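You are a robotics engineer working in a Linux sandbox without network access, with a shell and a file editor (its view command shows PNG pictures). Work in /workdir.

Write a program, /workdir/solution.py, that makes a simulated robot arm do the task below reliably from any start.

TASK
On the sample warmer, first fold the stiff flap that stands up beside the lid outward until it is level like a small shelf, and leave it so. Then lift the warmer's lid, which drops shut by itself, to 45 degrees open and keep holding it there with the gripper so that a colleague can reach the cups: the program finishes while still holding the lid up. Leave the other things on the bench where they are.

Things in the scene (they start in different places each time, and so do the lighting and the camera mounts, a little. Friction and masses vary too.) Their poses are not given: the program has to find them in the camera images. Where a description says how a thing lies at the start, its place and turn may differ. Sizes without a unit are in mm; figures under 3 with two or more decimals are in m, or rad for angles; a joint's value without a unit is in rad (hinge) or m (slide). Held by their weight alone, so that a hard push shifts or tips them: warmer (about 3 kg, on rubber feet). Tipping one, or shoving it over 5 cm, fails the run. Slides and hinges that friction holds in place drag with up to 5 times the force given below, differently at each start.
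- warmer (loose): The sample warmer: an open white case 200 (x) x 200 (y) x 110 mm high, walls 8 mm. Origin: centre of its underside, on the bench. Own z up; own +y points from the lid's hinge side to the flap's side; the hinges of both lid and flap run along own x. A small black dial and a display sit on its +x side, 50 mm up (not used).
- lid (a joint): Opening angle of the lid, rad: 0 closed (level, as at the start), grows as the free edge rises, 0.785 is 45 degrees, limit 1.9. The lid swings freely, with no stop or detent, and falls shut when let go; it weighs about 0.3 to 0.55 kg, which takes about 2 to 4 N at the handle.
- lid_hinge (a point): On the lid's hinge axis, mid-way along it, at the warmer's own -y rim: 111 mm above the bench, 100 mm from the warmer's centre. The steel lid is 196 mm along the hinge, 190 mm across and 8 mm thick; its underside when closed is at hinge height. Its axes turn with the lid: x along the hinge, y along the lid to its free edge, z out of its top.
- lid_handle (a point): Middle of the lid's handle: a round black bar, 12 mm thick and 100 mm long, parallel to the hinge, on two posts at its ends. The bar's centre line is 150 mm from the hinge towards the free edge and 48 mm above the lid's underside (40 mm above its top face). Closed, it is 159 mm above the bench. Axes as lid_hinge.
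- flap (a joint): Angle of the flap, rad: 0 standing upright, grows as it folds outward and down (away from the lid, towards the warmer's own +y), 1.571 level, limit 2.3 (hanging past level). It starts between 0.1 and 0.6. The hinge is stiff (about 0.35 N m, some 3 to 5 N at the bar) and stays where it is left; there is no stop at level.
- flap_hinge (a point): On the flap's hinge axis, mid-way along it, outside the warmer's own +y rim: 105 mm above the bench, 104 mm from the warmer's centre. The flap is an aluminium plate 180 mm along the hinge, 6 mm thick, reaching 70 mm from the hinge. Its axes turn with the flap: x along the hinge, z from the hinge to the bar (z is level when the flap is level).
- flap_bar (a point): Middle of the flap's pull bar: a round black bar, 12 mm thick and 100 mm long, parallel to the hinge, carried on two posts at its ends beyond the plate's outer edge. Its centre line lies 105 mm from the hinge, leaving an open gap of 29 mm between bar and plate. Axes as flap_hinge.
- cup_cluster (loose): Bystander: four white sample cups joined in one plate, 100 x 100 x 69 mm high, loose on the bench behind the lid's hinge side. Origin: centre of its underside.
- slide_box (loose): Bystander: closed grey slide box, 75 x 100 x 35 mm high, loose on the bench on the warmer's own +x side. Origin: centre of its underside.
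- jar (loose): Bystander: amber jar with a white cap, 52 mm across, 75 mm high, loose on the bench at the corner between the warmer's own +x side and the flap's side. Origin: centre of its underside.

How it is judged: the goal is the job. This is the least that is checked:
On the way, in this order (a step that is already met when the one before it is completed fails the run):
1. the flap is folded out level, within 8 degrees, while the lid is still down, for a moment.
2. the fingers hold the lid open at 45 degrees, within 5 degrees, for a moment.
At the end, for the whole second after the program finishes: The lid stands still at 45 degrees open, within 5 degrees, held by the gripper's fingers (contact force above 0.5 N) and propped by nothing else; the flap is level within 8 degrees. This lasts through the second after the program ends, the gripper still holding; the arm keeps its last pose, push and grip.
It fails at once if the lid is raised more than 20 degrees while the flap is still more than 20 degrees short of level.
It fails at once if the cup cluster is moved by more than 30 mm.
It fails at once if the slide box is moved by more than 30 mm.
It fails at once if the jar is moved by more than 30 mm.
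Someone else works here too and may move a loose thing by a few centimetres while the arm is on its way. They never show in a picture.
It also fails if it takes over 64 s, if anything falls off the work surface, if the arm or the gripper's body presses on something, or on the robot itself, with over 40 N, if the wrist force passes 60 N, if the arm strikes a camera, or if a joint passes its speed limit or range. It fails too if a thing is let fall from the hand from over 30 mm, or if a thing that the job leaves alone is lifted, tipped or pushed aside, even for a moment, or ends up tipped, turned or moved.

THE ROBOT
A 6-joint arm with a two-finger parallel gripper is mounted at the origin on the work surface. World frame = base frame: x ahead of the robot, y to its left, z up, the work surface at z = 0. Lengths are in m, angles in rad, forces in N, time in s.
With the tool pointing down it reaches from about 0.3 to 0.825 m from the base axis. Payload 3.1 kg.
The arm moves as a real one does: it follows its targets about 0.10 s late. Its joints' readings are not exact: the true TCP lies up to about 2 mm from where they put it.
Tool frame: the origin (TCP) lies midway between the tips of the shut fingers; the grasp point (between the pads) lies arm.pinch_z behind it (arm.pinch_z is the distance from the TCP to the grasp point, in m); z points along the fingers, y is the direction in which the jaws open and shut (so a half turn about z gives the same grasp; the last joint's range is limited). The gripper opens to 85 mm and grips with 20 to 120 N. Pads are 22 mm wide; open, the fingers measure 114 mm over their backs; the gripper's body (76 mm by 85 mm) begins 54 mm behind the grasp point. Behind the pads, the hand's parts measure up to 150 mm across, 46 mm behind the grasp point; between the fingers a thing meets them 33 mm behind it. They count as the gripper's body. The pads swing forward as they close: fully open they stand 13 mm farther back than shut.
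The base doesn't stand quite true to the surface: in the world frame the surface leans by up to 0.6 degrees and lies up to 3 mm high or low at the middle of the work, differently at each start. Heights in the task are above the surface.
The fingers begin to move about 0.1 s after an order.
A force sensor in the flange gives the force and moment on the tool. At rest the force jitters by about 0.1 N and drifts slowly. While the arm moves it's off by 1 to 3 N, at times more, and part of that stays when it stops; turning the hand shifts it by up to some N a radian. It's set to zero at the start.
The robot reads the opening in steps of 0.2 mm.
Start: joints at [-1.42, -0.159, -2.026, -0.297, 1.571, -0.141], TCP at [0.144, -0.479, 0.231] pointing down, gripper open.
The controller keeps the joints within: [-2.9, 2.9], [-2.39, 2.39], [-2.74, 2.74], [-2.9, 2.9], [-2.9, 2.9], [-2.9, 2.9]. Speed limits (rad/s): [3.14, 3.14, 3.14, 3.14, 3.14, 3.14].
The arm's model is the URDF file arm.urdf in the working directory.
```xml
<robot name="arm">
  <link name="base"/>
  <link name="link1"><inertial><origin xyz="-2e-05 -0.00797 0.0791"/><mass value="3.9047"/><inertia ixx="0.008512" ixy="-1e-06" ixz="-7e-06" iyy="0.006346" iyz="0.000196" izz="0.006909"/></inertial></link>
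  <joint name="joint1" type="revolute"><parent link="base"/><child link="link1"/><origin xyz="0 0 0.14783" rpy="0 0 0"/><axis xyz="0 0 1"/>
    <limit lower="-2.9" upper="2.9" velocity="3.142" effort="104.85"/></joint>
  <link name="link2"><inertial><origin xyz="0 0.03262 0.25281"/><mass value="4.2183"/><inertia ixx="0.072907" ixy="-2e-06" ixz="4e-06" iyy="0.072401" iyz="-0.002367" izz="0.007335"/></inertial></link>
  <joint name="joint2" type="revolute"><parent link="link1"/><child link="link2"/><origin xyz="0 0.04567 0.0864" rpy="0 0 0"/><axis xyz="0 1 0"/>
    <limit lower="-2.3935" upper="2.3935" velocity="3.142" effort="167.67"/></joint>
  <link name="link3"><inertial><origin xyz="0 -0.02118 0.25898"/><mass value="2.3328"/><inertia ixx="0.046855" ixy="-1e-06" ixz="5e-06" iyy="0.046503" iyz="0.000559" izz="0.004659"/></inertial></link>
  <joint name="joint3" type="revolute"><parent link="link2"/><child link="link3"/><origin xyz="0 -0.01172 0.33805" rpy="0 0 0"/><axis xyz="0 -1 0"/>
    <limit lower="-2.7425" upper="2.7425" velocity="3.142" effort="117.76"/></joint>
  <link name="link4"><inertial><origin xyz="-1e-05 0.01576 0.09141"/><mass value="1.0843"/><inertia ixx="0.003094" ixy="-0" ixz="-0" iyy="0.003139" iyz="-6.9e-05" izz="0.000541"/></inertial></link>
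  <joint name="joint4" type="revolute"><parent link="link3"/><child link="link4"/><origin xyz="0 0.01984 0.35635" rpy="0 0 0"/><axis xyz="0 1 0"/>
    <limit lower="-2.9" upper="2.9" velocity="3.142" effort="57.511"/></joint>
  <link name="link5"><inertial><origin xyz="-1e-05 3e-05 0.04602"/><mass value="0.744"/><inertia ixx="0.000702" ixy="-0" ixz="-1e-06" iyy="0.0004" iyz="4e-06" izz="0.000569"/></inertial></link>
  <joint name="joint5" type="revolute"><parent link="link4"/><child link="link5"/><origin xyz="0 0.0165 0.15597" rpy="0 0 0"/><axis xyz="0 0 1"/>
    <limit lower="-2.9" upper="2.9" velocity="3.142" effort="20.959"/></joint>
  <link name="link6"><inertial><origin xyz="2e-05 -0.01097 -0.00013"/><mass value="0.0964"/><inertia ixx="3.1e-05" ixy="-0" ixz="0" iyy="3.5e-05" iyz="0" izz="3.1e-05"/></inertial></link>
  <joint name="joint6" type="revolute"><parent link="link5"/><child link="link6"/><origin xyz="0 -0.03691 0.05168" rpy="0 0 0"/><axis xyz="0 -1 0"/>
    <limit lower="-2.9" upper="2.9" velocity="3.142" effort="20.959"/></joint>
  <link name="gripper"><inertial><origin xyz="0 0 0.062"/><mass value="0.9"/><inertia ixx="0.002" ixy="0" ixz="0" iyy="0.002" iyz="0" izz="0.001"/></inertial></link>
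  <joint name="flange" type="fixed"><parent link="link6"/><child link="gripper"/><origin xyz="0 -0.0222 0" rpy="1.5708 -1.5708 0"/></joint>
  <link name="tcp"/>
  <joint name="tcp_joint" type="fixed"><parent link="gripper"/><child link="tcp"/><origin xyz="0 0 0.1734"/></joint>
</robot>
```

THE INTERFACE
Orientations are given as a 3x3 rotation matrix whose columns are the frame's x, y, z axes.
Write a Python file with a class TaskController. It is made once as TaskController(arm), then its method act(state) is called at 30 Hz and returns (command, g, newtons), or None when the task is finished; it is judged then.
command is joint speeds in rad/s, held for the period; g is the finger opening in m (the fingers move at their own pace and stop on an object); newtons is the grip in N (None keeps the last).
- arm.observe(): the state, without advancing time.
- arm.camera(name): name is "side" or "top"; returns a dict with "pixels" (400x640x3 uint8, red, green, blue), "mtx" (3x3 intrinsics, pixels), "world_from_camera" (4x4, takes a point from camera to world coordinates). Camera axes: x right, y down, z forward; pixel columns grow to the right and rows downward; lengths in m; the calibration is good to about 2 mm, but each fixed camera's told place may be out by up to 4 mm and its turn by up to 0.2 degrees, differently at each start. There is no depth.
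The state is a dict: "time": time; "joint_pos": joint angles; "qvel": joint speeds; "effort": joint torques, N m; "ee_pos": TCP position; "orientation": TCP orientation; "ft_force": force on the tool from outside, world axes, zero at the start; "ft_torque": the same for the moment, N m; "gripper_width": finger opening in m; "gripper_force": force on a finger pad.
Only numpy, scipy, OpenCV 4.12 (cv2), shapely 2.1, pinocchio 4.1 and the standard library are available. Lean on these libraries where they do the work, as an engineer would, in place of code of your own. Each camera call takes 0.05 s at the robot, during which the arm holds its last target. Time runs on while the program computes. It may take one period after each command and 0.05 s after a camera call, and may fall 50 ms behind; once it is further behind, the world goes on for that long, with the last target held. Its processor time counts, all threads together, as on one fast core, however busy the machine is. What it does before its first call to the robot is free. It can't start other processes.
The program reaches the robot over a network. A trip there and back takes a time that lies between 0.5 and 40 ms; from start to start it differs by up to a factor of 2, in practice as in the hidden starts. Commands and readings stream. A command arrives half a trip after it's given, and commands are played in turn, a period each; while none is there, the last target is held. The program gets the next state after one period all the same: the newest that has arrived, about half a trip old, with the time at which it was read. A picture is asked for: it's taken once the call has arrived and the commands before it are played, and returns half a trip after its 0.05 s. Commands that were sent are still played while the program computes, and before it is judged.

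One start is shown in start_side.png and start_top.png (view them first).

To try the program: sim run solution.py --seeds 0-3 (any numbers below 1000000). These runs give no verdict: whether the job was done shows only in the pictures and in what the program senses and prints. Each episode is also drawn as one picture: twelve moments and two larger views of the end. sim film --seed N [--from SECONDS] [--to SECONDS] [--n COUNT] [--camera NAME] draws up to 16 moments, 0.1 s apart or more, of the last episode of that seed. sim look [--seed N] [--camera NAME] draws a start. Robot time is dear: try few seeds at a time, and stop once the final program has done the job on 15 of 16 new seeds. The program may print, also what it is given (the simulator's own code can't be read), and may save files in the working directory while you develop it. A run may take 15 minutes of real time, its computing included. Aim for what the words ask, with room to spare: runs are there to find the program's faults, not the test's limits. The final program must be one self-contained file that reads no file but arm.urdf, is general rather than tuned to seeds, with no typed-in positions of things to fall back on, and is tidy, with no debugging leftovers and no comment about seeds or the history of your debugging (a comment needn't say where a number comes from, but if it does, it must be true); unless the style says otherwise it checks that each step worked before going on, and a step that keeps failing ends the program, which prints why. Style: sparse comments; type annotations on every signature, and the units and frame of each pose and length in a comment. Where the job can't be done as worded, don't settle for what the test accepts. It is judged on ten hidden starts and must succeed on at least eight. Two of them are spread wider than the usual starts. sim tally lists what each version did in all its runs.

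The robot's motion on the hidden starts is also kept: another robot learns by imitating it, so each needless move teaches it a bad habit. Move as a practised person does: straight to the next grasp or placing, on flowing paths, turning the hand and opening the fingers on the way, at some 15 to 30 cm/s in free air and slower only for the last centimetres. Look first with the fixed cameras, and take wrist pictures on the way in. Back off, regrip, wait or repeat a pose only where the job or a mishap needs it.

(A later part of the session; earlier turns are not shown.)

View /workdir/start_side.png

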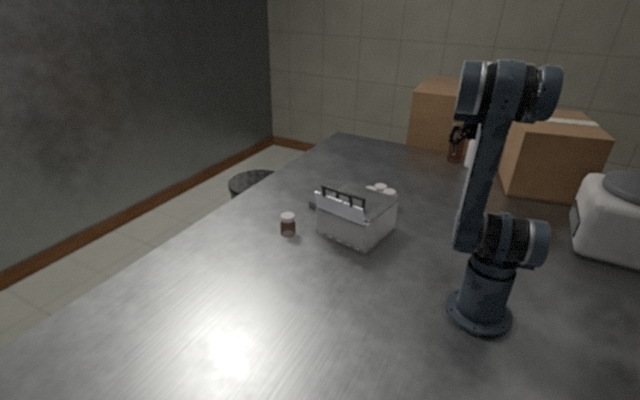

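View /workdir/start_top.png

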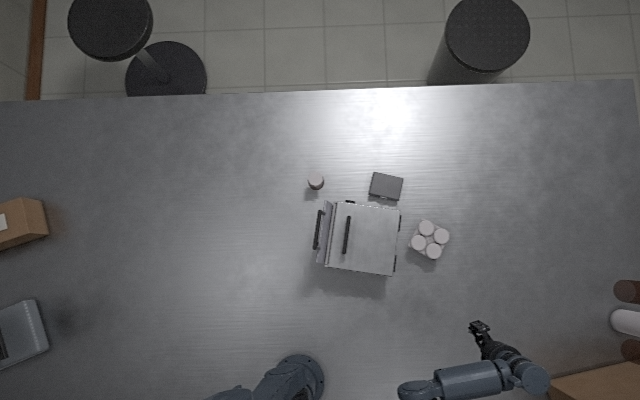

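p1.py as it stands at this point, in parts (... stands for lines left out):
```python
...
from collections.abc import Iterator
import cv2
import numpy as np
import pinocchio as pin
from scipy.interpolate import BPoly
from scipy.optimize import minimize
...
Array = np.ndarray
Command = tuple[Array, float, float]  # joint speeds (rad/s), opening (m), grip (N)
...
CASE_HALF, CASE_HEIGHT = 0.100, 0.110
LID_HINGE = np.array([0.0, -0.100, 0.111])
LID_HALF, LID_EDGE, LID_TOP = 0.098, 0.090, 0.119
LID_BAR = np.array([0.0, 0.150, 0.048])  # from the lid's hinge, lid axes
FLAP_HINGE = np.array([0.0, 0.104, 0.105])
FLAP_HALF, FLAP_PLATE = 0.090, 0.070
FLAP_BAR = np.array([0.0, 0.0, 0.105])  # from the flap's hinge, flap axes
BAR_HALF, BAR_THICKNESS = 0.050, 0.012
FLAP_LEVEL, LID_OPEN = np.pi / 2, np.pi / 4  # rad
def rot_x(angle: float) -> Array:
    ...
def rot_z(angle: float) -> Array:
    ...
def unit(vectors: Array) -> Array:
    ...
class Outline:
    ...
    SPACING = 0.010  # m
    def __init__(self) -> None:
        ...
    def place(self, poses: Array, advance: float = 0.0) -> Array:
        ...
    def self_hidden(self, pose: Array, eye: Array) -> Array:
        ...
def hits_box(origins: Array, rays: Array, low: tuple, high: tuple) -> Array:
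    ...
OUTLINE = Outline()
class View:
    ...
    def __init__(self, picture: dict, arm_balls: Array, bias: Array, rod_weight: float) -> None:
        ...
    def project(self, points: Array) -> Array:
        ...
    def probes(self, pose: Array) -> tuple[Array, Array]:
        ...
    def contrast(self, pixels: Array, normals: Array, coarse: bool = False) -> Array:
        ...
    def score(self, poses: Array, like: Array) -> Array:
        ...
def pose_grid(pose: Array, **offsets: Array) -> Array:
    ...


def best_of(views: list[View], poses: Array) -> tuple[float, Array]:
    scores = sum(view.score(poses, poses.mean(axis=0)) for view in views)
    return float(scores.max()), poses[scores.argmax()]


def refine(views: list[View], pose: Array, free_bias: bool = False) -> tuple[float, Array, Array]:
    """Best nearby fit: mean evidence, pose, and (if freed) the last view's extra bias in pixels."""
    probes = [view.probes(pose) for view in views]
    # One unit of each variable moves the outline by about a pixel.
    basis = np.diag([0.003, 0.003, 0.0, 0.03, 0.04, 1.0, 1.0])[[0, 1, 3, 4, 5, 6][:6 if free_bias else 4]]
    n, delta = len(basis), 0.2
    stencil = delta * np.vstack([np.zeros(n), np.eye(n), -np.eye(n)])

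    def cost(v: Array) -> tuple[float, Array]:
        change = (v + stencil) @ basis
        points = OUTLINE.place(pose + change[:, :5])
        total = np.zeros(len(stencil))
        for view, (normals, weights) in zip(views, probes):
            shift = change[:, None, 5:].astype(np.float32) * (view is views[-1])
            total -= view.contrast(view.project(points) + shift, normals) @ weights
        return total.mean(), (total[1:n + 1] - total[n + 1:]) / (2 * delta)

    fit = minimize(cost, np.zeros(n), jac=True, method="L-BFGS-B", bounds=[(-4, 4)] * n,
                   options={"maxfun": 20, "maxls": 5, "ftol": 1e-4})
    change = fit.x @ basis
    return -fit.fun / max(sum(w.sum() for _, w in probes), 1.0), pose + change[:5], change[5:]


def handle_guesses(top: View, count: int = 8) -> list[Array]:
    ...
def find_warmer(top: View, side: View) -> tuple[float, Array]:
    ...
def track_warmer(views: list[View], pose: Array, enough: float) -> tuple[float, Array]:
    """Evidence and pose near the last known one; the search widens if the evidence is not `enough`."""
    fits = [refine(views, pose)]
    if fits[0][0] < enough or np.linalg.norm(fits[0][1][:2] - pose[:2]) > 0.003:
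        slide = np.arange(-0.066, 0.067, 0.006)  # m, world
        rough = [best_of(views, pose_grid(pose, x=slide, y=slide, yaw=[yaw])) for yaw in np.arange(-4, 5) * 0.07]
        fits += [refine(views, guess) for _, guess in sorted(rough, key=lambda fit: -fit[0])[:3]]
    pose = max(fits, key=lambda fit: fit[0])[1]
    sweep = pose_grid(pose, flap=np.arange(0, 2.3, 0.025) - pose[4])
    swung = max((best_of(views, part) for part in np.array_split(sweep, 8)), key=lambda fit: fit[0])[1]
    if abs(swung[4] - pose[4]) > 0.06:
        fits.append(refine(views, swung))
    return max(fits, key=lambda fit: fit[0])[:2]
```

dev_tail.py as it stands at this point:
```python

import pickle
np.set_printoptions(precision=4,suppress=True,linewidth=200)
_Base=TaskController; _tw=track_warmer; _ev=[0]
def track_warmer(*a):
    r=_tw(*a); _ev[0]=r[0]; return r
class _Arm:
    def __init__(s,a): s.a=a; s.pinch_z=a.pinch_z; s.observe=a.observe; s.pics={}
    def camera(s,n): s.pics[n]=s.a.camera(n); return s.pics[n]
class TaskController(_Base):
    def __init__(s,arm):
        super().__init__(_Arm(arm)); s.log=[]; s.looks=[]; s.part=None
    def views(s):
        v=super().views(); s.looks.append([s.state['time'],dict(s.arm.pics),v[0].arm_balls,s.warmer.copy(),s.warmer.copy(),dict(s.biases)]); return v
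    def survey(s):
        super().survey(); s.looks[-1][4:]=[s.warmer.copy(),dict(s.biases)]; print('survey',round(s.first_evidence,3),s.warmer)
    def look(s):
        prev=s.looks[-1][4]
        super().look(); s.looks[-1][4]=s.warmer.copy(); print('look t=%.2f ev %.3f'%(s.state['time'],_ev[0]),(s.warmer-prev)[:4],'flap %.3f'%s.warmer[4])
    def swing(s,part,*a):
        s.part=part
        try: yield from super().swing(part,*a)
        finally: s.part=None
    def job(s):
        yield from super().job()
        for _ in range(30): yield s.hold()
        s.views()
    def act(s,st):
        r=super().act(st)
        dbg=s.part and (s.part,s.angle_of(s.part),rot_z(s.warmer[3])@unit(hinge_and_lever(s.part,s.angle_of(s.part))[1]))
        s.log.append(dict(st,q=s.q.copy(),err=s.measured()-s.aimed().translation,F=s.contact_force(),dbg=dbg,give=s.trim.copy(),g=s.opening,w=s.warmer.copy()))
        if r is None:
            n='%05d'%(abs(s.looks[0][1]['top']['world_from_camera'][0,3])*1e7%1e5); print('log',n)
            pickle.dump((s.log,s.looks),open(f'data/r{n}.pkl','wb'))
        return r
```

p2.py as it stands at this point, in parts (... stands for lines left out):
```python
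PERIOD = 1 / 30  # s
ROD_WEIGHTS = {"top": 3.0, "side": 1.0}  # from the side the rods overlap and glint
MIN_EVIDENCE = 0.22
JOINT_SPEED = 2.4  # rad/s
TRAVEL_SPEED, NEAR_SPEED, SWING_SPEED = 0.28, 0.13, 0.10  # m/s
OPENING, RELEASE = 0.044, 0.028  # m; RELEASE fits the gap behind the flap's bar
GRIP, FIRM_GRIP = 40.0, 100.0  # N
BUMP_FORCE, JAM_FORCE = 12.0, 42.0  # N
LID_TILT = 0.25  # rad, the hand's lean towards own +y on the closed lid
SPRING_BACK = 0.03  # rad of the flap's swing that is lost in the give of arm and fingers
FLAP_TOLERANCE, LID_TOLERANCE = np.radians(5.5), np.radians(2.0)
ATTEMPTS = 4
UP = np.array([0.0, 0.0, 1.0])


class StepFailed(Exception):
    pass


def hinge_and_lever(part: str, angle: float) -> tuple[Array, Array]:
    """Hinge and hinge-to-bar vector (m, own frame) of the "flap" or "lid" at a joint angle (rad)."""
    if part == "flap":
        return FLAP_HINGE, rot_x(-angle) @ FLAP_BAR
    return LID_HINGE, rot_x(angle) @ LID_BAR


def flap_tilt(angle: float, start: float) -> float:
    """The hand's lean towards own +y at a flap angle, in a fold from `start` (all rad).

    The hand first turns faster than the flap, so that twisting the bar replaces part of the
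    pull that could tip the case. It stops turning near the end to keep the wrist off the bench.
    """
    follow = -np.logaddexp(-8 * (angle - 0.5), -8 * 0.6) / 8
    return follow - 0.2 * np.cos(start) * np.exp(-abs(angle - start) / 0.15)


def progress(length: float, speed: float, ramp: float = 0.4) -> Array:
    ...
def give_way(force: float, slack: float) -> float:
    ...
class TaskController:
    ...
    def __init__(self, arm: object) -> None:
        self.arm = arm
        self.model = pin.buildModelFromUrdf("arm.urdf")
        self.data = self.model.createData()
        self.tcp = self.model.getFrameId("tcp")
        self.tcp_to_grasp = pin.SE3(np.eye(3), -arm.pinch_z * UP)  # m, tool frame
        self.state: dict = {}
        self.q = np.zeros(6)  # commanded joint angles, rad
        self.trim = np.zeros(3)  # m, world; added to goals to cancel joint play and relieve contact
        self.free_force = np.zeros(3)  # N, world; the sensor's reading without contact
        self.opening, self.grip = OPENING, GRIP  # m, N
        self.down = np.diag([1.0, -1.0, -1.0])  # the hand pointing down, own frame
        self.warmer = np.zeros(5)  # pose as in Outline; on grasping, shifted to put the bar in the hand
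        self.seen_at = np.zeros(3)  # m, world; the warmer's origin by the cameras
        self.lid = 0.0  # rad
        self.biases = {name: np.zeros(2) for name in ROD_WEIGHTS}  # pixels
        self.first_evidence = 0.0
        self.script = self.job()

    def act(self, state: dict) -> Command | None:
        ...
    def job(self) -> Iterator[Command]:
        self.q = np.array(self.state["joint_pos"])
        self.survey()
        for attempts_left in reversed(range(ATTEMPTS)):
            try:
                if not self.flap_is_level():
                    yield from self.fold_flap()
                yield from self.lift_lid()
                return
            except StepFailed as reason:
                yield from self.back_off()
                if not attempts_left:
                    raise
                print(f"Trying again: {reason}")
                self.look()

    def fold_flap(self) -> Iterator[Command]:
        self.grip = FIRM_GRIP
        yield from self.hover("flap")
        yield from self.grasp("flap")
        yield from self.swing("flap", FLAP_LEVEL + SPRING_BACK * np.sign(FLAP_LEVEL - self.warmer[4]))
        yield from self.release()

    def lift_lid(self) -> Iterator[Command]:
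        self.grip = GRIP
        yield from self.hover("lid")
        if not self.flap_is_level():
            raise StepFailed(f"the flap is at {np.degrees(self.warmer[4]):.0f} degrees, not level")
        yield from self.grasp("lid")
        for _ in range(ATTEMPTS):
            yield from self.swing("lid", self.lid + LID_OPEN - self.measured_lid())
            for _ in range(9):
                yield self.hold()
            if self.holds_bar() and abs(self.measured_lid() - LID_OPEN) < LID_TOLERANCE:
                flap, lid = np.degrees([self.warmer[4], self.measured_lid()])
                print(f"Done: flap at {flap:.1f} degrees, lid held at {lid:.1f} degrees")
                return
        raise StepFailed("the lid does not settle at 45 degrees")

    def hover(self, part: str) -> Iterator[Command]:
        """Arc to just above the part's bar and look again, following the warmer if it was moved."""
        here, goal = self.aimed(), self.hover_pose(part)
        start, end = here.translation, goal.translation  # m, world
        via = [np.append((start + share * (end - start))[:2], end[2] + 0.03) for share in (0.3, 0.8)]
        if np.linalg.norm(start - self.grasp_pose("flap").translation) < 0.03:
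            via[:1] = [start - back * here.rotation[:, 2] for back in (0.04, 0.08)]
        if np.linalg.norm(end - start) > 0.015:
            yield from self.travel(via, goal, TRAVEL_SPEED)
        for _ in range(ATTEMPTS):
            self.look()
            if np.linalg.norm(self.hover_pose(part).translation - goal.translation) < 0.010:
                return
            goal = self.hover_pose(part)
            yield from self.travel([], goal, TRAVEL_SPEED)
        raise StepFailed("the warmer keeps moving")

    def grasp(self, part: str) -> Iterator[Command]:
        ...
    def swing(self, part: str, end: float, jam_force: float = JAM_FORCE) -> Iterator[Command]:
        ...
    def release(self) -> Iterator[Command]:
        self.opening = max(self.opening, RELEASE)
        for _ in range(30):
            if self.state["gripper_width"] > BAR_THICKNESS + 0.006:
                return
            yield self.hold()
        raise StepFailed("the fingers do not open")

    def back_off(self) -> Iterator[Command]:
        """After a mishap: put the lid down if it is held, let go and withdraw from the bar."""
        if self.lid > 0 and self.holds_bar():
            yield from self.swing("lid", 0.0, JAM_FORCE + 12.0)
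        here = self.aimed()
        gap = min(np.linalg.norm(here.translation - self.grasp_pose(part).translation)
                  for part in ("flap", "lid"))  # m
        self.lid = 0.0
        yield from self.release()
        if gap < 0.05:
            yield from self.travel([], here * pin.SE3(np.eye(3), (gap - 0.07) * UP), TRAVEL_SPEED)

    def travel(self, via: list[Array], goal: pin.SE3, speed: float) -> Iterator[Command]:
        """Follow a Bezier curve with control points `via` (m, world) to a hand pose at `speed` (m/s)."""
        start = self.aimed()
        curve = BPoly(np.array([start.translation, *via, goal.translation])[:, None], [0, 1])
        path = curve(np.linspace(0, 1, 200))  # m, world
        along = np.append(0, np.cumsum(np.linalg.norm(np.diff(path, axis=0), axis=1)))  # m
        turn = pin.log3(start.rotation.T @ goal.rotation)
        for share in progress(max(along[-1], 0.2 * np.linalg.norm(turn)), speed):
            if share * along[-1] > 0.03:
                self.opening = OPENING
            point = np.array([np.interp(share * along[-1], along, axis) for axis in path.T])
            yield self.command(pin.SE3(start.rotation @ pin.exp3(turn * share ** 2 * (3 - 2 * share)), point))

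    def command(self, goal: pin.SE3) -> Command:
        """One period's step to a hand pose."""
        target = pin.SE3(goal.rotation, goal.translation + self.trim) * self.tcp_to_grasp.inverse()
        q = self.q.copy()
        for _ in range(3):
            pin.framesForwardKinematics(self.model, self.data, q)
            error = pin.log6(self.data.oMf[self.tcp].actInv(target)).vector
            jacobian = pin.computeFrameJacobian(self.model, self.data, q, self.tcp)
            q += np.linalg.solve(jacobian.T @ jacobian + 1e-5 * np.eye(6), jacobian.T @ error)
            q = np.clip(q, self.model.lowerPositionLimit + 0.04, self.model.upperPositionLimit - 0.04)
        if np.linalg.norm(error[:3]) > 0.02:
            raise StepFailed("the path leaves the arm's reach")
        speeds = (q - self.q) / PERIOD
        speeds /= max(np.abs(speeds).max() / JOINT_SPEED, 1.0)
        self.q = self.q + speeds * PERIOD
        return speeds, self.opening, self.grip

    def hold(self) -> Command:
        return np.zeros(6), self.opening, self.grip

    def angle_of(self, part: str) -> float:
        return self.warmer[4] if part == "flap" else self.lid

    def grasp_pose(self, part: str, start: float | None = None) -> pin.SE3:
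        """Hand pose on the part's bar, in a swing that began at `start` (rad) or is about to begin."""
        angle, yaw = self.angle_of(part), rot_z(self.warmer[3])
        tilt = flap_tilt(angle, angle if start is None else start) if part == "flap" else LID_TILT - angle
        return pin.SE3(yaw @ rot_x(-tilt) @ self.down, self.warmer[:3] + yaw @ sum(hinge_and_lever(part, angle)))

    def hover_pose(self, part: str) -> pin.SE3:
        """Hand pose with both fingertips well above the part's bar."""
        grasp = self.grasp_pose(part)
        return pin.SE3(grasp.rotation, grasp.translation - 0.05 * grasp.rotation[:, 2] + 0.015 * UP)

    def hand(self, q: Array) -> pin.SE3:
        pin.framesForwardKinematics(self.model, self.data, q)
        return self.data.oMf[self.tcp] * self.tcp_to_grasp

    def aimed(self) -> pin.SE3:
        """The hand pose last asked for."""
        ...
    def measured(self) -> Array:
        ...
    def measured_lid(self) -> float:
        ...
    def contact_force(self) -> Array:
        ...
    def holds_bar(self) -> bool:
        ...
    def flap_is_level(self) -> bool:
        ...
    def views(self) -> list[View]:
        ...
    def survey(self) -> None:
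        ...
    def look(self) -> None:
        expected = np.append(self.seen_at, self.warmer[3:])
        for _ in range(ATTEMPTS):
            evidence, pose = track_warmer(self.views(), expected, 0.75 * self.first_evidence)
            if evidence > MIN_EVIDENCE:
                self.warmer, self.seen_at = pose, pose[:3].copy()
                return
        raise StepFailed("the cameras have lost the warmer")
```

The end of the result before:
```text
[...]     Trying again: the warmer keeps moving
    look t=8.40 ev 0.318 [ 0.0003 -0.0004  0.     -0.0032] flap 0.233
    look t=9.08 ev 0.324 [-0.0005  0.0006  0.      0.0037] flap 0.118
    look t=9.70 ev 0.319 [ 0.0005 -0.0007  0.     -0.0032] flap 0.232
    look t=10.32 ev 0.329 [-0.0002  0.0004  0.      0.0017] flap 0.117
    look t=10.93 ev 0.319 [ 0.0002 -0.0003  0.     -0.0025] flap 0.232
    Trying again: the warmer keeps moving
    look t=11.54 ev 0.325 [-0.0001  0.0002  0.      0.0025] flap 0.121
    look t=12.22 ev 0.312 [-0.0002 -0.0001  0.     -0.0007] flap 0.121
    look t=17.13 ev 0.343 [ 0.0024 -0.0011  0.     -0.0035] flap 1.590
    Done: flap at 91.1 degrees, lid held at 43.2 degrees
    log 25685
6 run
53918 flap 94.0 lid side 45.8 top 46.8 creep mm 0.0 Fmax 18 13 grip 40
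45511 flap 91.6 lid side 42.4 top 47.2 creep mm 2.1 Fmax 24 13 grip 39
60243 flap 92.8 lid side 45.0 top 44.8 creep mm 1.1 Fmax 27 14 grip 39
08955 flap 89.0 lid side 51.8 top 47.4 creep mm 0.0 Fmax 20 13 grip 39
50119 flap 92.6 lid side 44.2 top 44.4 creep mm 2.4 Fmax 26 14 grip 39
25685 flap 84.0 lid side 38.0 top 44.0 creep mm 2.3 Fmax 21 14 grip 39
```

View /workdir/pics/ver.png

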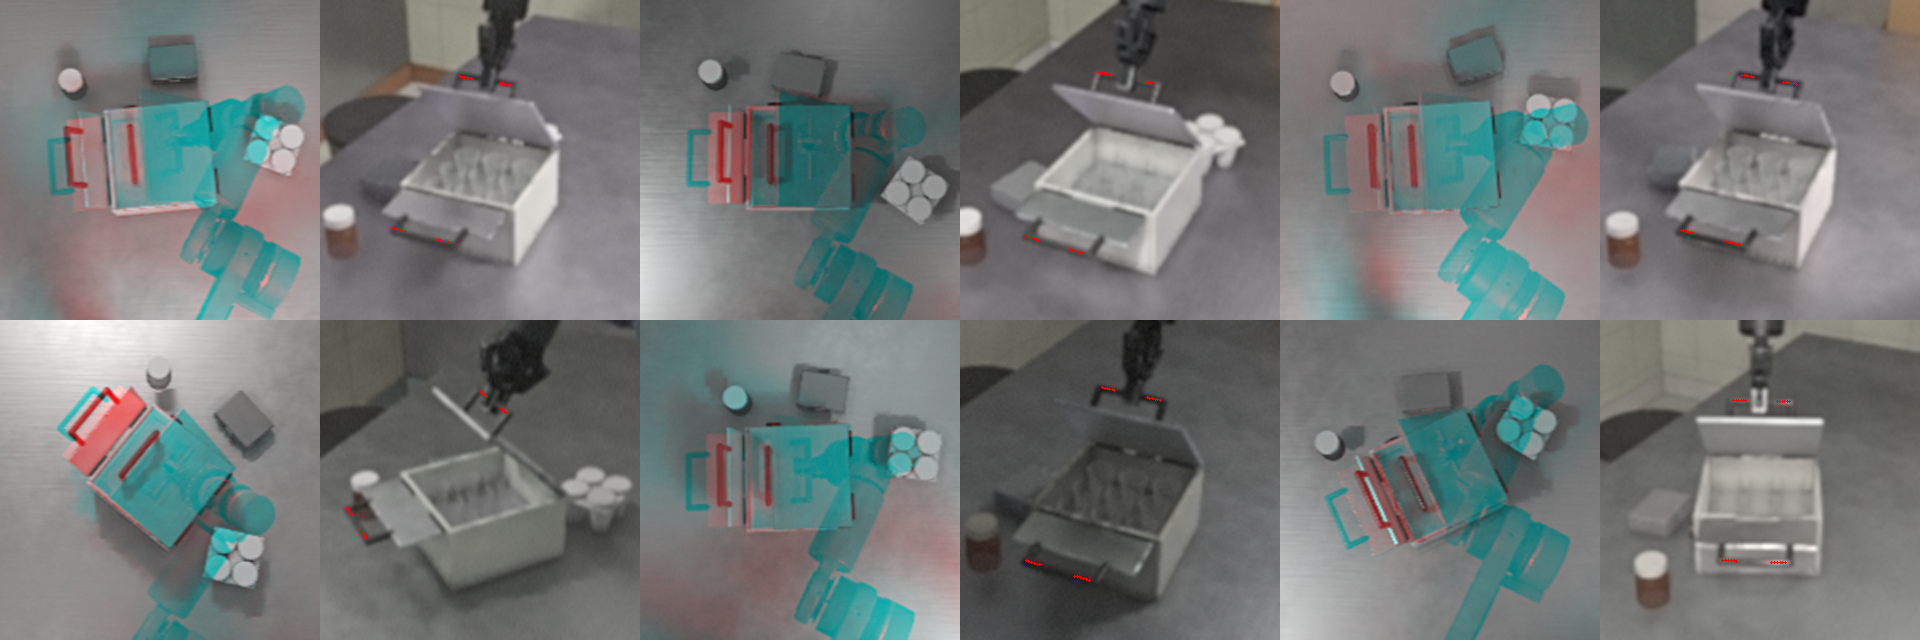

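```bash
cd /workdir; python - <<'E'
def rep(a,b):
    global s
    assert a in s,a
    s=s.replace(a,b)
s=open('p1.py').read()
rep('''def refine(views: list[View], pose: Array, free_bias: bool = False) -> tuple[float, Array, Array]:''','''def refine(views: list[View], pose: Array, free_flap: bool = True,
           free_bias: bool = False) -> tuple[float, Array, Array]:''')
rep("[[0, 1, 3, 4, 5, 6][:6 if free_bias else 4]]","\n    basis = basis[[True, True, False, True, free_flap, free_bias, free_bias]]")
s=s[:s.index("def track_warmer")]+'''def track_warmer(views: list[View], pose: Array, enough: float, free_flap: bool) -> tuple[float, Array]:
    """Evidence and pose near the expected one; the search widens if the evidence is not `enough`."""
    fits = [refine(views, pose, free_flap)]
    if fits[0][0] < enough or np.linalg.norm(fits[0][1][:2] - pose[:2]) > 0.003:
        slide = np.arange(-0.066, 0.067, 0.006)  # m, world
        rough = [best_of(views, pose_grid(pose, x=slide, y=slide, yaw=[yaw])) for yaw in np.arange(-4, 5) * 0.07]
        fits += [refine(views, guess, free_flap) for _, guess in sorted(rough, key=lambda fit: -fit[0])[:3]]
    evidence, pose, _ = max(fits, key=lambda fit: fit[0])
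    if free_flap:
        sweep = pose_grid(pose, flap=np.arange(0, 2.3, 0.025) - pose[4])
        swung = max((best_of(views, poses) for poses in np.array_split(sweep, 8)), key=lambda fit: fit[0])[1]
        if abs(swung[4] - pose[4]) > 0.06:
            rival = refine(views, swung)
            if rival[0] > 1.1 * evidence:
                return rival[:2]
    return evidence, pose
'''
open('p1.py','w').write(s)
s=open('p2.py').read()
rep(" + SPRING_BACK * np.sign(FLAP_LEVEL - self.warmer[4])","")
rep("SPRING_BACK = 0.03  # rad of the flap's swing that is lost in the give of arm and fingers\n","")
rep("0.75 * self.first_evidence)","0.75 * self.first_evidence, self.flap_touched)")
rep("        self.lid = 0.0  # rad\n","        self.lid = 0.0  # rad\n        self.flap_touched = False\n")
rep('''        yield from self.grasp("flap")''','''        self.flap_touched = True
        yield from self.grasp("flap")''')
open('p2.py','w').write(s)
E
cat p1.py p2.py dev_tail.py > dev.py
cat > t2.py <<'E'
import pickle,glob,time,numpy as np,dev as S
rng=np.random.default_rng(0)
for f in sorted(glob.glob('data/r*.pkl')):
    log,looks=pickle.load(open(f,'rb'))
    mk=lambda L,bi:[S.View(L[1][c],L[2],bi[c],S.ROD_WEIGHTS[c]) for c in L[1]]
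    bi=looks[0][5]; e0=S.refine(mk(looks[0],bi),looks[0][4])[0]
    out=f
    for L,free in ((looks[1],False),(looks[-2] if len(looks)>3 else looks[-1],True)):
        V=mk(L,bi); truth=looks[0][4].copy()
        if free: truth[4]=np.pi/2
        er=[];loc=[];t=time.process_time();fl=[]
        for k in range(16):
            a=truth[3]+k*np.pi/2 if k<8 else rng.uniform(0,7); d=rng.uniform(.012,.055)
            g=truth+[d*np.cos(a),d*np.sin(a),0,0 if k<8 else rng.uniform(-.25,.25),0]
            e,p=S._tw(V,g,.75*e0,free); er.append(np.linalg.norm((p-truth)[:2])); loc.append(S.refine(V,g,free)[0]/e0); fl.append(p[4])
        out+='  | err %.1f mm wrongfit<=%.2f true %.2f flap %.2f-%.2f %.2fs'%(max(er)*1e3,max(loc),S.refine(V,truth,free)[0]/e0,min(fl),max(fl),(time.process_time()-t)/16)
    out+=' sweep '+' '.join('%.2f'%S._tw(V,truth+[0,0,0,0,d],.75*e0,True)[1][4] for d in(-1,-.3,-.17,.17,.3))
    print(out)
    P=np.array([l['ee_pos'] for l in log[-42:]]); print('     mm/s',np.round(np.linalg.norm(P[3::3]-P[:-3:3],axis=1)*1e4,1))
E
OMP_NUM_THREADS=1 python t2.py
```

```text
data/r08955.pkl  | err 1.1 mm wrongfit<=0.89 true 0.89 flap 0.58-0.58 0.16s  | err 2.1 mm wrongfit<=0.75 true 0.76 flap 1.60-1.63 0.17s sweep 1.60 1.62 1.56 1.62 1.91
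     mm/s [28.2  8.9  1.2  0.1  0.1  0.1  0.1  0.   0.1  0.1  0.1  0.1  0.1]
data/r20061.pkl  | err 0.7 mm wrongfit<=0.78 true 0.95 flap 0.15-0.15 0.15s  | err 2.1 mm wrongfit<=0.75 true 0.86 flap 1.54-1.57 0.17s sweep 1.57 1.56 1.55 1.56 1.57
     mm/s [62.8 28.9 16.4 11.4  5.5  4.5  2.6  2.4  6.2  5.1  0.7  0.9  2.8]
data/r25685.pkl  | err 0.8 mm wrongfit<=0.61 true 0.82 flap 0.24-0.24 0.16s  | err 1.8 mm wrongfit<=0.56 true 0.86 flap 1.58-1.60 0.18s sweep 0.68 1.22 1.47 1.86 1.86
     mm/s [31.8  4.6  1.3 10.3  9.7  6.4  0.8  0.1  0.1  0.1  0.1  0.1  0. ]
data/r38282.pkl  | err 0.5 mm wrongfit<=0.83 true 0.82 flap 0.26-0.26 0.15s  | err 0.9 mm wrongfit<=0.54 true 0.90 flap 1.51-1.52 0.16s sweep 1.52 1.24 1.50 1.51 1.89
     mm/s [63.2 23.6  6.   5.7  5.8  2.   0.1  0.1  0.   0.1  0.1  0.1  0.1]
data/r45511.pkl  | err 1.0 mm wrongfit<=0.53 true 0.90 flap 0.27-0.27 0.16s  | err 1.6 mm wrongfit<=0.83 true 0.90 flap 1.60-1.61 0.18s sweep 0.57 1.61 1.62 1.60 2.03
     mm/s [24.8  3.   5.2  5.2  5.2  5.4  3.2  2.   1.3  0.8  0.5  0.3  0.2]
data/r50119.pkl  | err 0.6 mm wrongfit<=0.51 true 0.92 flap 0.22-0.22 0.16s  | err 1.6 mm wrongfit<=0.97 true 0.97 flap 1.61-1.62 0.18s sweep 1.62 1.62 1.62 1.62 1.62
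     mm/s [24.7  3.3  8.7  9.1  7.   4.6  2.8  1.6  2.   1.3  0.8  0.6  0.4]
data/r53388.pkl  | err 0.7 mm wrongfit<=0.84 true 0.93 flap 0.56-0.56 0.16s  | err 1.0 mm wrongfit<=0.81 true 0.84 flap 1.54-1.55 0.17s sweep 0.62 1.55 1.55 1.58 2.00
     mm/s [63.6 25.5 10.9  6.3  2.8  2.4  2.9  4.6  1.9  2.3  2.3  1.1  1. ]
data/r53918.pkl  | err 1.1 mm wrongfit<=0.66 true 0.96 flap 0.58-0.58 0.16s  | err 1.4 mm wrongfit<=0.93 true 0.93 flap 1.63-1.64 0.17s sweep 1.63 1.63 1.63 1.63 1.63
     mm/s [23.1  2.8  0.2  0.2  0.1  0.1  0.1  0.   0.1  0.   0.   0.1  0.1]
data/r60243.pkl  | err 1.0 mm wrongfit<=0.49 true 0.90 flap 0.14-0.14 0.16s  | err 0.8 mm wrongfit<=0.85 true 0.91 flap 1.61-1.62 0.17s sweep 0.66 1.62 1.62 1.62 2.03
     mm/s [27.9 11.4 11.2  9.3  6.   1.4  0.3  0.2  0.1  0.   0.1  0.1  0.1]
data/r98986.pkl  | err 0.3 mm wrongfit<=0.93 true 0.93 flap 0.52-0.52 0.15s  | err 1.5 mm wrongfit<=0.86 true 0.87 flap 1.52-1.53 0.17s sweep 0.61 1.52 1.52 1.52 1.52
     mm/s [ 92.3  93.4  94.1  95.9 121.8 100.6  95.5  94.3  94.4  85.3  51.5  16.8   4.4]
```

```bash
cd /workdir; python - <<'E'
def rep(a,b):
    global s
    assert a in s,a
    s=s.replace(a,b)
s=open('p1.py').read()
s=s[:s.index("    evidence, pose, _ = max(fits")]+'''    return max(fits, key=lambda fit: fit[0])[:2]


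def find_flap(views: list[View], pose: Array) -> float:
    """The flap's angle (rad) from a search of its whole range. The arm must not hide it."""
    sweep = pose_grid(pose, flap=np.arange(0, 2.3, 0.025) - pose[4])
    fits = [refine(views, best_of(views, poses)[1]) for poses in np.array_split(sweep, 8)]
    return max(fits, key=lambda fit: fit[0])[1][4]
'''
open('p1.py','w').write(s)
s=open('p2.py').read()
rep("np.radians(5.5)","np.radians(6.0)")
rep('''                yield from self.back_off()
                if not attempts_left:
                    raise
                print(f"Trying again: {reason}")
                self.look()
''','''                print(f"Backing off: {reason}")
                yield from self.back_off()
                if not attempts_left:
                    raise
                self.look()
                self.warmer[4] = find_flap(self.views(), self.warmer)
                self.flap_touched = False
''')
rep('''            for _ in range(9):
                yield self.hold()
''','''            yield from self.settle()
''')
rep('''    def back_off(self)''','''    def settle(self) -> Iterator[Command]:
        """Hold until the arm has stopped creeping."""
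        trail = []  # m, world
        for _ in range(90):
            trail.append(self.measured())
            if len(trail) > 15 and np.linalg.norm(trail[-1] - trail[-16]) < 0.0005:
                return
            yield self.hold()

    def back_off(self)''')
rep(s[s.index('        """After a mishap'):s.index("    def travel")],'''        """After a mishap: put the lid down if it is held, let go and clear the cameras' view."""
        if self.lid > 0 and self.holds_bar():
            yield from self.swing("lid", 0.0, JAM_FORCE + 12.0)
        self.lid = 0.0
        yield from self.release()
        yaw = rot_z(self.warmer[3])
        clear = pin.SE3(yaw @ self.down, self.warmer[:3] + yaw @ CLEAR_OF_VIEW)
        yield from self.travel([*self.way_out(), np.append(self.measured()[:2], CLEAR_OF_VIEW[2])], clear, TRAVEL_SPEED)

''')
rep("via[:1] = [start - back * here.rotation[:, 2] for back in (0.04, 0.08)]","via[:1] = self.way_out()")
rep('''        here, goal = self.aimed(), self.hover_pose(part)
        start, end = here.translation, goal.translation''','''        goal = self.hover_pose(part)
        start, end = self.aimed().translation, goal.translation''')
rep('''        if np.linalg.norm(end - start) > 0.015:
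            yield from self.travel(via''','''        yield from self.travel(via''')
rep("        via = [np.append((start + share * (end - start))[:2], end[2] + 0.03) for share in (0.3, 0.8)]","""        height = max(start[2], end[2]) + 0.03  # m, world
        via = [np.append((start + share * (end - start))[:2], height) for share in (0.3, 0.8)]""")
rep("    def hand(self",'''    def way_out(self) -> list[Array]:
        """Control points (m, world) that draw the fingers straight back off a bar."""
        return [self.aimed().act(-back * UP) for back in (0.04, 0.08)]

    def hand(self''')
rep("ATTEMPTS = 4\n","CLEAR_OF_VIEW = np.array([0.0, -0.17, 0.29])  # m, own frame\nATTEMPTS = 3\n")
open('p2.py','w').write(s)
E
cat p1.py p2.py > solution.py; cat p1.py p2.py dev_tail.py > dev.py
cat > kin.py <<'E'
import numpy as np,itertools,io,contextlib,solution as S
class A: pinch_z=.0187
res=[]
for x,y,yaw,a in itertools.product((.40,.5,.63),(-.32,-.1,.18),(-.85,-.5,0,.5,.8),(.1,.6)):
    c=S.TaskController(A()); w=np.array([x,y,0,yaw,a])
    def sv(): c.warmer=w.copy()
    c.survey=sv; c.look=lambda:None
    q=np.array([-1.42,-0.159,-2.026,-0.297,1.571,-0.141]); g=.085; Q=[];V=[];zmin=9;cl=9;sc=9;tip=9
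    o=io.StringIO()
    with contextlib.redirect_stdout(o):
      while True:
        h=c.hand(q); J=[p.translation.copy() for p in c.data.oMi]
        if Q:
            L=np.vstack([np.linspace(J[i],J[i+1],8) for i in (3,4,5)]); zmin=min(zmin,L[:,2].min())
            P=S.OUTLINE.place(c.warmer)[0]; cl=min(cl,np.linalg.norm(L[:,None]-P,axis=2).min())
            if g>.04:
                T=np.array([h.act(np.array([0,s*(g/2+d),z])) for s in(-1,1) for d in (0,.012) for z in (.016,0)]); tip=min(tip,np.linalg.norm(T[:,None]-P,axis=2).min())
        r=c.act(dict(joint_pos=q,ee_pos=h.act(np.array([0,0,.0187])),orientation=h.rotation.copy(),ft_force=np.zeros(3),gripper_width=max(g,.011),gripper_force=40*(g==0)))
        if r is None: break
        q=q+r[0]/30; g=r[1]; Q.append(q);V.append(r[0])
    Q=np.array(Q); r=(zmin,cl,np.abs(V).max(),tip,np.abs(Q[:,2]).max(),np.abs(Q[:,3]).max(),Q[:,4].min(),Q[:,4].max()); res.append(r)
    if 'Done' not in o.getvalue()[:5] or zmin<.13 or cl<.09 or r[2]>2 or r[4]>2.6: print(w,np.round(r,2),o.getvalue()[:60].strip())
print(np.min(res,0).round(3),np.max(res,0).round(3))
E
OMP_NUM_THREADS=1 python kin.py
```

```text
Traceback (most recent call last):
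  File "/workdir/solution.py", line 342, in job
    yield from self.fold_flap()
  File "/workdir/solution.py", line 359, in fold_flap
    yield from self.swing("flap", FLAP_LEVEL)
  File "/workdir/solution.py", line 434, in swing
    yield self.command(self.grasp_pose(part, start))
          ~~~~~~~~~~~~^^^^^^^^^^^^^^^^^^^^^^^^^^^^^^
  File "/workdir/solution.py", line 487, in command
    raise StepFailed("the path leaves the arm's reach")
solution.StepFailed: the path leaves the arm's reach

During handling of the above exception, another exception occurred:

Traceback (most recent call last):
  File "/workdir/kin.py", line 18, in <module>
    r=c.act(dict(joint_pos=q,ee_pos=h.act(np.array([0,0,.0187])),orientation=h.rotation.copy(),ft_force=np.zeros(3),gripper_width=max(g,.011),gripper_force=40*(g==0)))
  File "/workdir/solution.py", line 331, in act
    return next(self.script, None)
  File "/workdir/solution.py", line 351, in job
    self.warmer[4] = find_flap(self.views(), self.warmer)
                               ~~~~~~~~~~^^
  File "/workdir/solution.py", line 542, in views
    pictures = {name: self.arm.camera(name) for name in ROD_WEIGHTS}
                      ^^^^^^^^^^^^^^^
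AttributeError: 'A' object has no attribute 'camera'
```

```bash
cd /workdir; sed -i "s/if r is None: break/if r is None or 'Back' in o.getvalue(): break/" kin.py; OMP_NUM_THREADS=1 python kin.py
```

```text
[ 0.4  -0.32  0.    0.5   0.1 ] [0.34 0.17 1.66 0.01 2.7  0.67 1.46 1.71] Backing off: the path leaves the arm's reach
[ 0.4  -0.32  0.    0.5   0.6 ] [0.35 0.18 1.82 0.01 2.7  0.67 1.46 1.59] Backing off: the path leaves the arm's reach
[ 0.4  -0.32  0.    0.8   0.1 ] [0.36 0.17 1.65 0.01 2.7  0.58 1.53 1.62] Backing off: the path leaves the arm's reach
[ 0.4  -0.32  0.    0.8   0.6 ] [0.36 0.18 1.68 0.01 2.7  0.47 1.56 1.58] Backing off: the path leaves the arm's reach
[ 0.4 -0.1  0.   0.5  0.1] [0.34 0.17 1.26 0.01 2.7  0.55 1.23 1.92] Backing off: the path leaves the arm's reach
[ 0.4 -0.1  0.   0.5  0.6] [0.34 0.18 1.21 0.01 2.7  0.44 1.24 1.63] Backing off: the path leaves the arm's reach
[ 0.4 -0.1  0.   0.8  0.1] [0.36 0.17 1.52 0.01 2.7  0.61 1.48 1.77] Backing off: the path leaves the arm's reach
[ 0.4 -0.1  0.   0.8  0.6] [0.36 0.18 1.44 0.01 2.7  0.3  1.49 1.61] Backing off: the path leaves the arm's reach
[ 0.4   0.18  0.   -0.85  0.1 ] [0.25 0.17 2.4  0.01 2.68 1.51 1.42 1.98] Done: flap at 90.0 degrees, lid held at 45.0 degrees
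[ 0.4   0.18  0.   -0.85  0.6 ] [0.25 0.18 1.95 0.01 2.68 0.89 1.42 1.89] Done: flap at 90.0 degrees, lid held at 45.0 degrees
[ 0.4   0.18  0.   -0.5   0.1 ] [0.25 0.17 2.09 0.01 2.57 1.31 1.31 2.07] Done: flap at 90.0 degrees, lid held at 45.0 degrees
[ 0.5  -0.32  0.    0.5   0.1 ] [0.19 0.17 2.4  0.01 2.7  1.98 1.16 1.78] Done: flap at 90.0 degrees, lid held at 45.0 degrees
[ 0.5  -0.32  0.    0.5   0.6 ] [0.19 0.18 2.4  0.01 2.7  1.97 1.16 1.73] Done: flap at 90.0 degrees, lid held at 45.0 degrees
[ 0.5  -0.32  0.    0.8   0.1 ] [0.29 0.17 2.4  0.01 2.7  1.26 1.51 1.64] Backing off: the path leaves the arm's reach
[ 0.5  -0.32  0.    0.8   0.6 ] [0.29 0.18 2.4  0.01 2.7  1.22 1.52 1.58] Backing off: the path leaves the arm's reach
[ 0.5 -0.1  0.   0.5  0.1] [0.25 0.17 1.6  0.01 2.62 1.23 0.98 1.95] Done: flap at 90.0 degrees, lid held at 45.0 degrees
[ 0.5 -0.1  0.   0.5  0.6] [0.25 0.18 1.59 0.01 2.62 1.21 0.98 1.86] Done: flap at 90.0 degrees, lid held at 45.0 degrees
[ 0.5 -0.1  0.   0.8  0.1] [0.33 0.17 1.65 0.01 2.7  0.83 1.34 1.81] Backing off: the path leaves the arm's reach
[ 0.5 -0.1  0.   0.8  0.6] [0.33 0.18 1.71 0.01 2.7  0.86 1.32 1.61] Backing off: the path leaves the arm's reach
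[ 0.5   0.18  0.   -0.85  0.1 ] [0.25 0.17 2.4  0.01 2.43 1.41 1.4  1.96] Done: flap at 90.0 degrees, lid held at 45.0 degrees
[ 0.5   0.18  0.   -0.85  0.6 ] [0.25 0.18 2.4  0.01 2.25 0.82 1.4  1.61] Backing off: the path leaves the arm's reach
[ 0.63 -0.32  0.   -0.85  0.1 ] [0.25 0.17 2.4  0.01 2.03 0.68 1.11 2.15] Backing off: the path leaves the arm's reach
[ 0.63 -0.32  0.   -0.85  0.6 ] [0.25 0.17 2.4  0.01 2.03 0.67 1.11 2.1 ] Done: flap at 90.0 degrees, lid held at 45.0 degrees
[ 0.63 -0.32  0.    0.5   0.1 ] [0.19 0.17 2.4  0.01 2.34 1.66 1.13 1.84] Backing off: the path leaves the arm's reach
Giving up: the
[ 0.63 -0.32  0.    0.5   0.6 ] [0.2  0.18 2.4  0.01 2.34 1.65 1.13 1.78] Backing off: the path leaves the arm's reach
Giving up: the
[ 0.63 -0.32  0.    0.8   0.1 ] [0.17 0.17 2.4  0.01 2.51 2.01 1.36 1.68] Backing off: the path leaves the arm's reach
Giving up: the
[ 0.63 -0.32  0.    0.8   0.6 ] [0.17 0.18 2.4  0.01 2.51 2.   1.36 1.65] Backing off: the path leaves the arm's reach
Giving up: the
[ 0.63 -0.1   0.   -0.85  0.1 ] [0.29 0.17 2.4  0.01 2.06 1.02 1.23 2.09] Backing off: the path leaves the arm's reach
[ 0.63 -0.1   0.   -0.85  0.6 ] [0.3  0.17 2.4  0.01 2.08 0.65 1.24 1.62] Backing off: the path leaves the arm's reach
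[ 0.63 -0.1   0.    0.8   0.1 ] [0.2  0.17 2.   0.01 2.53 1.72 1.11 1.84] Done: flap at 90.0 degrees, lid held at 45.0 degrees
[ 0.63  0.18  0.   -0.85  0.1 ] [0.28 0.17 2.4  0.01 2.26 1.23 1.48 1.94] Backing off: the path leaves the arm's reach
[ 0.63  0.18  0.   -0.85  0.6 ] [0.36 0.18 2.4  0.01 2.19 0.3  1.5  1.61] Backing off: the path leaves the arm's reach
[ 0.63  0.18  0.   -0.5   0.1 ] [0.31 0.17 2.4  0.01 2.22 1.06 1.33 2.07] Backing off: the path leaves the arm's reach
[ 0.63  0.18  0.   -0.5   0.6 ] [0.33 0.18 2.4  0.01 2.22 0.45 1.35 1.62] Backing off: the path leaves the arm's reach
[0.167 0.167 1.084 0.011 2.026 0.297 0.975 1.579] [0.362 0.176 2.4   0.013 2.702 2.01  1.564 2.17 ]
```

```bash
cd /workdir; python - <<'E'
def rep(a,b):
    global s
    assert a in s,a
    s=s.replace(a,b)
s=open('p2.py').read()
rep("def flap_tilt(angle: float, start: float)","def flap_tilt(angle: float, start: float, limit: float)")
rep("It stops turning near the end to keep the wrist off the bench.","It eases off towards `limit` to keep the wrist within reach.")
rep("-8 * 0.6)","-8 * limit)")
rep("ATTEMPTS = 3\n","""# The hand's lean along the bar and its most tilt on the flap (rad), in order of preference.
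POSTURES = [(lean, limit) for limit in (0.6, 0.4, 0.2) for lean in (0.0, 0.25, -0.25, 0.5, -0.5)]
ELBOW_MIDDLE, ELBOW_PLAY = -1.65, 0.85  # rad
ATTEMPTS = 3
""")
rep("LID_TILT = 0.25  # rad, the hand's lean","LID_TILT = 0.25  # rad, the hand's tilt")
rep("The hand's lean towards own +y at","The hand's tilt towards own +y at")
rep("        self.warmer = np.zeros(5)","        self.posture = POSTURES[0]\n        self.warmer = np.zeros(5)")
rep(s[s.index("    def command("):s.index("        speeds = (q - self.q)")],'''    def choose_posture(self, part: str) -> None:
        """The plainest posture in which the part's whole swing leaves the elbow neither folded nor straight."""
        start = self.angle_of(part)

        def strain(posture: tuple[float, float]) -> float:
            self.posture = posture
            here, first = self.aimed(), self.hover_pose(part)
            q, worst = self.q, ELBOW_PLAY
            for share in np.linspace(0.2, 1.0, 5):
                q, _ = self.solve(pin.SE3.Interpolate(here, first, share), q)
            for angle in np.linspace(start, END_ANGLES[part], 8):
                q, miss = self.solve(self.pose_on_arc(part, angle, start), q)
                worst = max(worst, abs(q[2] - ELBOW_MIDDLE) + 10 * miss)
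            return worst

        self.posture = min(POSTURES, key=strain)

    def solve(self, goal: pin.SE3, q: Array) -> tuple[Array, float]:
        """Joint angles (rad) near `q` for a hand pose, and the distance (m) by which they miss it."""
        target = goal * self.tcp_to_grasp.inverse()
        for _ in range(3):
            pin.framesForwardKinematics(self.model, self.data, q)
            error = pin.log6(self.data.oMf[self.tcp].actInv(target)).vector
            jacobian = pin.computeFrameJacobian(self.model, self.data, q, self.tcp)
            step = np.linalg.solve(jacobian.T @ jacobian + 1e-5 * np.eye(6), jacobian.T @ error)
            q = np.clip(q + step / max(np.abs(step).max() / 0.4, 1.0),
                        self.model.lowerPositionLimit + 0.04, self.model.upperPositionLimit - 0.04)
        return q, np.linalg.norm(self.hand(q).translation - goal.translation)

    def command(self, goal: pin.SE3) -> Command:
        """One period's step to a hand pose."""
        q, miss = self.solve(pin.SE3(goal.rotation, goal.translation + self.trim), self.q)
        if miss > 0.02:
            raise StepFailed("the path leaves the arm's reach")
''')
rep(s[s.index("    def grasp_pose("):s.index("    def hover_pose")],'''    def pose_on_arc(self, part: str, angle: float, start: float) -> pin.SE3:
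        """Hand pose on the part's bar at `angle`, in a swing that began at `start` (rad)."""
        (lean, limit), yaw = self.posture, rot_z(self.warmer[3])
        tilt = flap_tilt(angle, start, limit) if part == "flap" else LID_TILT - angle
        return pin.SE3(yaw @ rot_x(-tilt) @ pin.utils.rotate("y", lean) @ self.down,
                       self.warmer[:3] + yaw @ sum(hinge_and_lever(part, angle)))

    def grasp_pose(self, part: str) -> pin.SE3:
        return self.pose_on_arc(part, self.angle_of(part), self.angle_of(part))

''')
rep("self.grasp_pose(part, start))","self.pose_on_arc(part, angle, start))")
rep('''        goal = self.hover_pose(part)
        start, end''','''        self.choose_posture(part)
        goal = self.hover_pose(part)
        start, end''')
rep("END_ANGLES[part]",'FLAP_LEVEL if part == "flap" else LID_OPEN')
open('p2.py','w').write(s)
E
cat p1.py p2.py > solution.py; cat p1.py p2.py dev_tail.py > dev.py
sed -i "s/print(w,np.round(r,2)/print(w,'r=%.2f'%np.hypot(x-.209*np.sin(yaw),y+.209*np.cos(yaw)),c.posture,np.round(r,2)/" kin.py; OMP_NUM_THREADS=1 python kin.py
```

```text
[ 0.4  -0.32  0.    0.8   0.1 ] r=0.30 (0.5, 0.2) [0.32 0.16 1.58 0.01 2.7  0.61 1.04 1.57] Backing off: the path leaves the arm's reach
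[ 0.4  -0.32  0.    0.8   0.6 ] r=0.30 (0.5, 0.2) [0.31 0.16 1.27 0.01 2.7  0.51 1.04 1.57] Backing off: the path leaves the arm's reach
[ 0.4 -0.1  0.   0.8  0.1] r=0.25 (0.5, 0.6) [0.25 0.16 1.1  0.01 2.63 0.72 1.04 1.57] Done: flap at 90.0 degrees, lid held at 45.0 degrees
[ 0.4 -0.1  0.   0.8  0.6] r=0.25 (0.5, 0.6) [0.26 0.16 1.05 0.01 2.63 0.61 1.04 1.57] Done: flap at 90.0 degrees, lid held at 45.0 degrees
[ 0.4   0.18  0.   -0.85  0.1 ] r=0.64 (0.5, 0.6) [0.25 0.16 2.4  0.01 2.58 1.51 1.42 2.28] Done: flap at 90.0 degrees, lid held at 45.0 degrees
[ 0.4   0.18  0.   -0.5   0.1 ] r=0.62 (0.25, 0.6) [0.25 0.17 2.09 0.01 2.51 1.31 1.31 2.16] Done: flap at 90.0 degrees, lid held at 45.0 degrees
[ 0.5   0.18  0.   -0.85  0.1 ] r=0.73 (0.0, 0.6) [0.26 0.17 2.4  0.01 2.43 1.41 1.44 1.96] Done: flap at 90.0 degrees, lid held at 45.0 degrees
[ 0.5   0.18  0.   -0.5   0.1 ] r=0.70 (0.0, 0.6) [0.24 0.16 2.17 0.01 2.54 1.56 1.08 2.04] Done: flap at 90.0 degrees, lid held at 45.0 degrees
[ 0.63 -0.32  0.    0.5   0.1 ] r=0.55 (-0.5, 0.6) [0.19 0.16 2.2  0.01 2.35 1.66 1.13 2.2 ] Done: flap at 90.0 degrees, lid held at 45.0 degrees
[ 0.63 -0.32  0.    0.5   0.6 ] r=0.55 (-0.5, 0.6) [0.2  0.16 2.   0.01 2.35 1.65 1.13 2.2 ] Done: flap at 90.0 degrees, lid held at 45.0 degrees
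[ 0.63 -0.32  0.    0.8   0.1 ] r=0.51 (-0.5, 0.6) [0.17 0.16 2.37 0.01 2.52 2.01 1.37 2.09] Done: flap at 90.0 degrees, lid held at 45.0 degrees
[ 0.63 -0.32  0.    0.8   0.6 ] r=0.51 (-0.5, 0.6) [0.17 0.16 2.4  0.01 2.52 2.   1.37 2.09] Done: flap at 90.0 degrees, lid held at 45.0 degrees
[ 0.63  0.18  0.   -0.85  0.1 ] r=0.85 (0.0, 0.6) [0.23 0.13 2.3  0.01 2.49 1.55 1.04 1.9 ] Done: flap at 90.0 degrees, lid held at 45.0 degrees
[0.167 0.127 1.053 0.011 2.026 0.408 0.813 1.571] [0.316 0.175 2.4   0.014 2.702 2.01  1.444 2.282]
```

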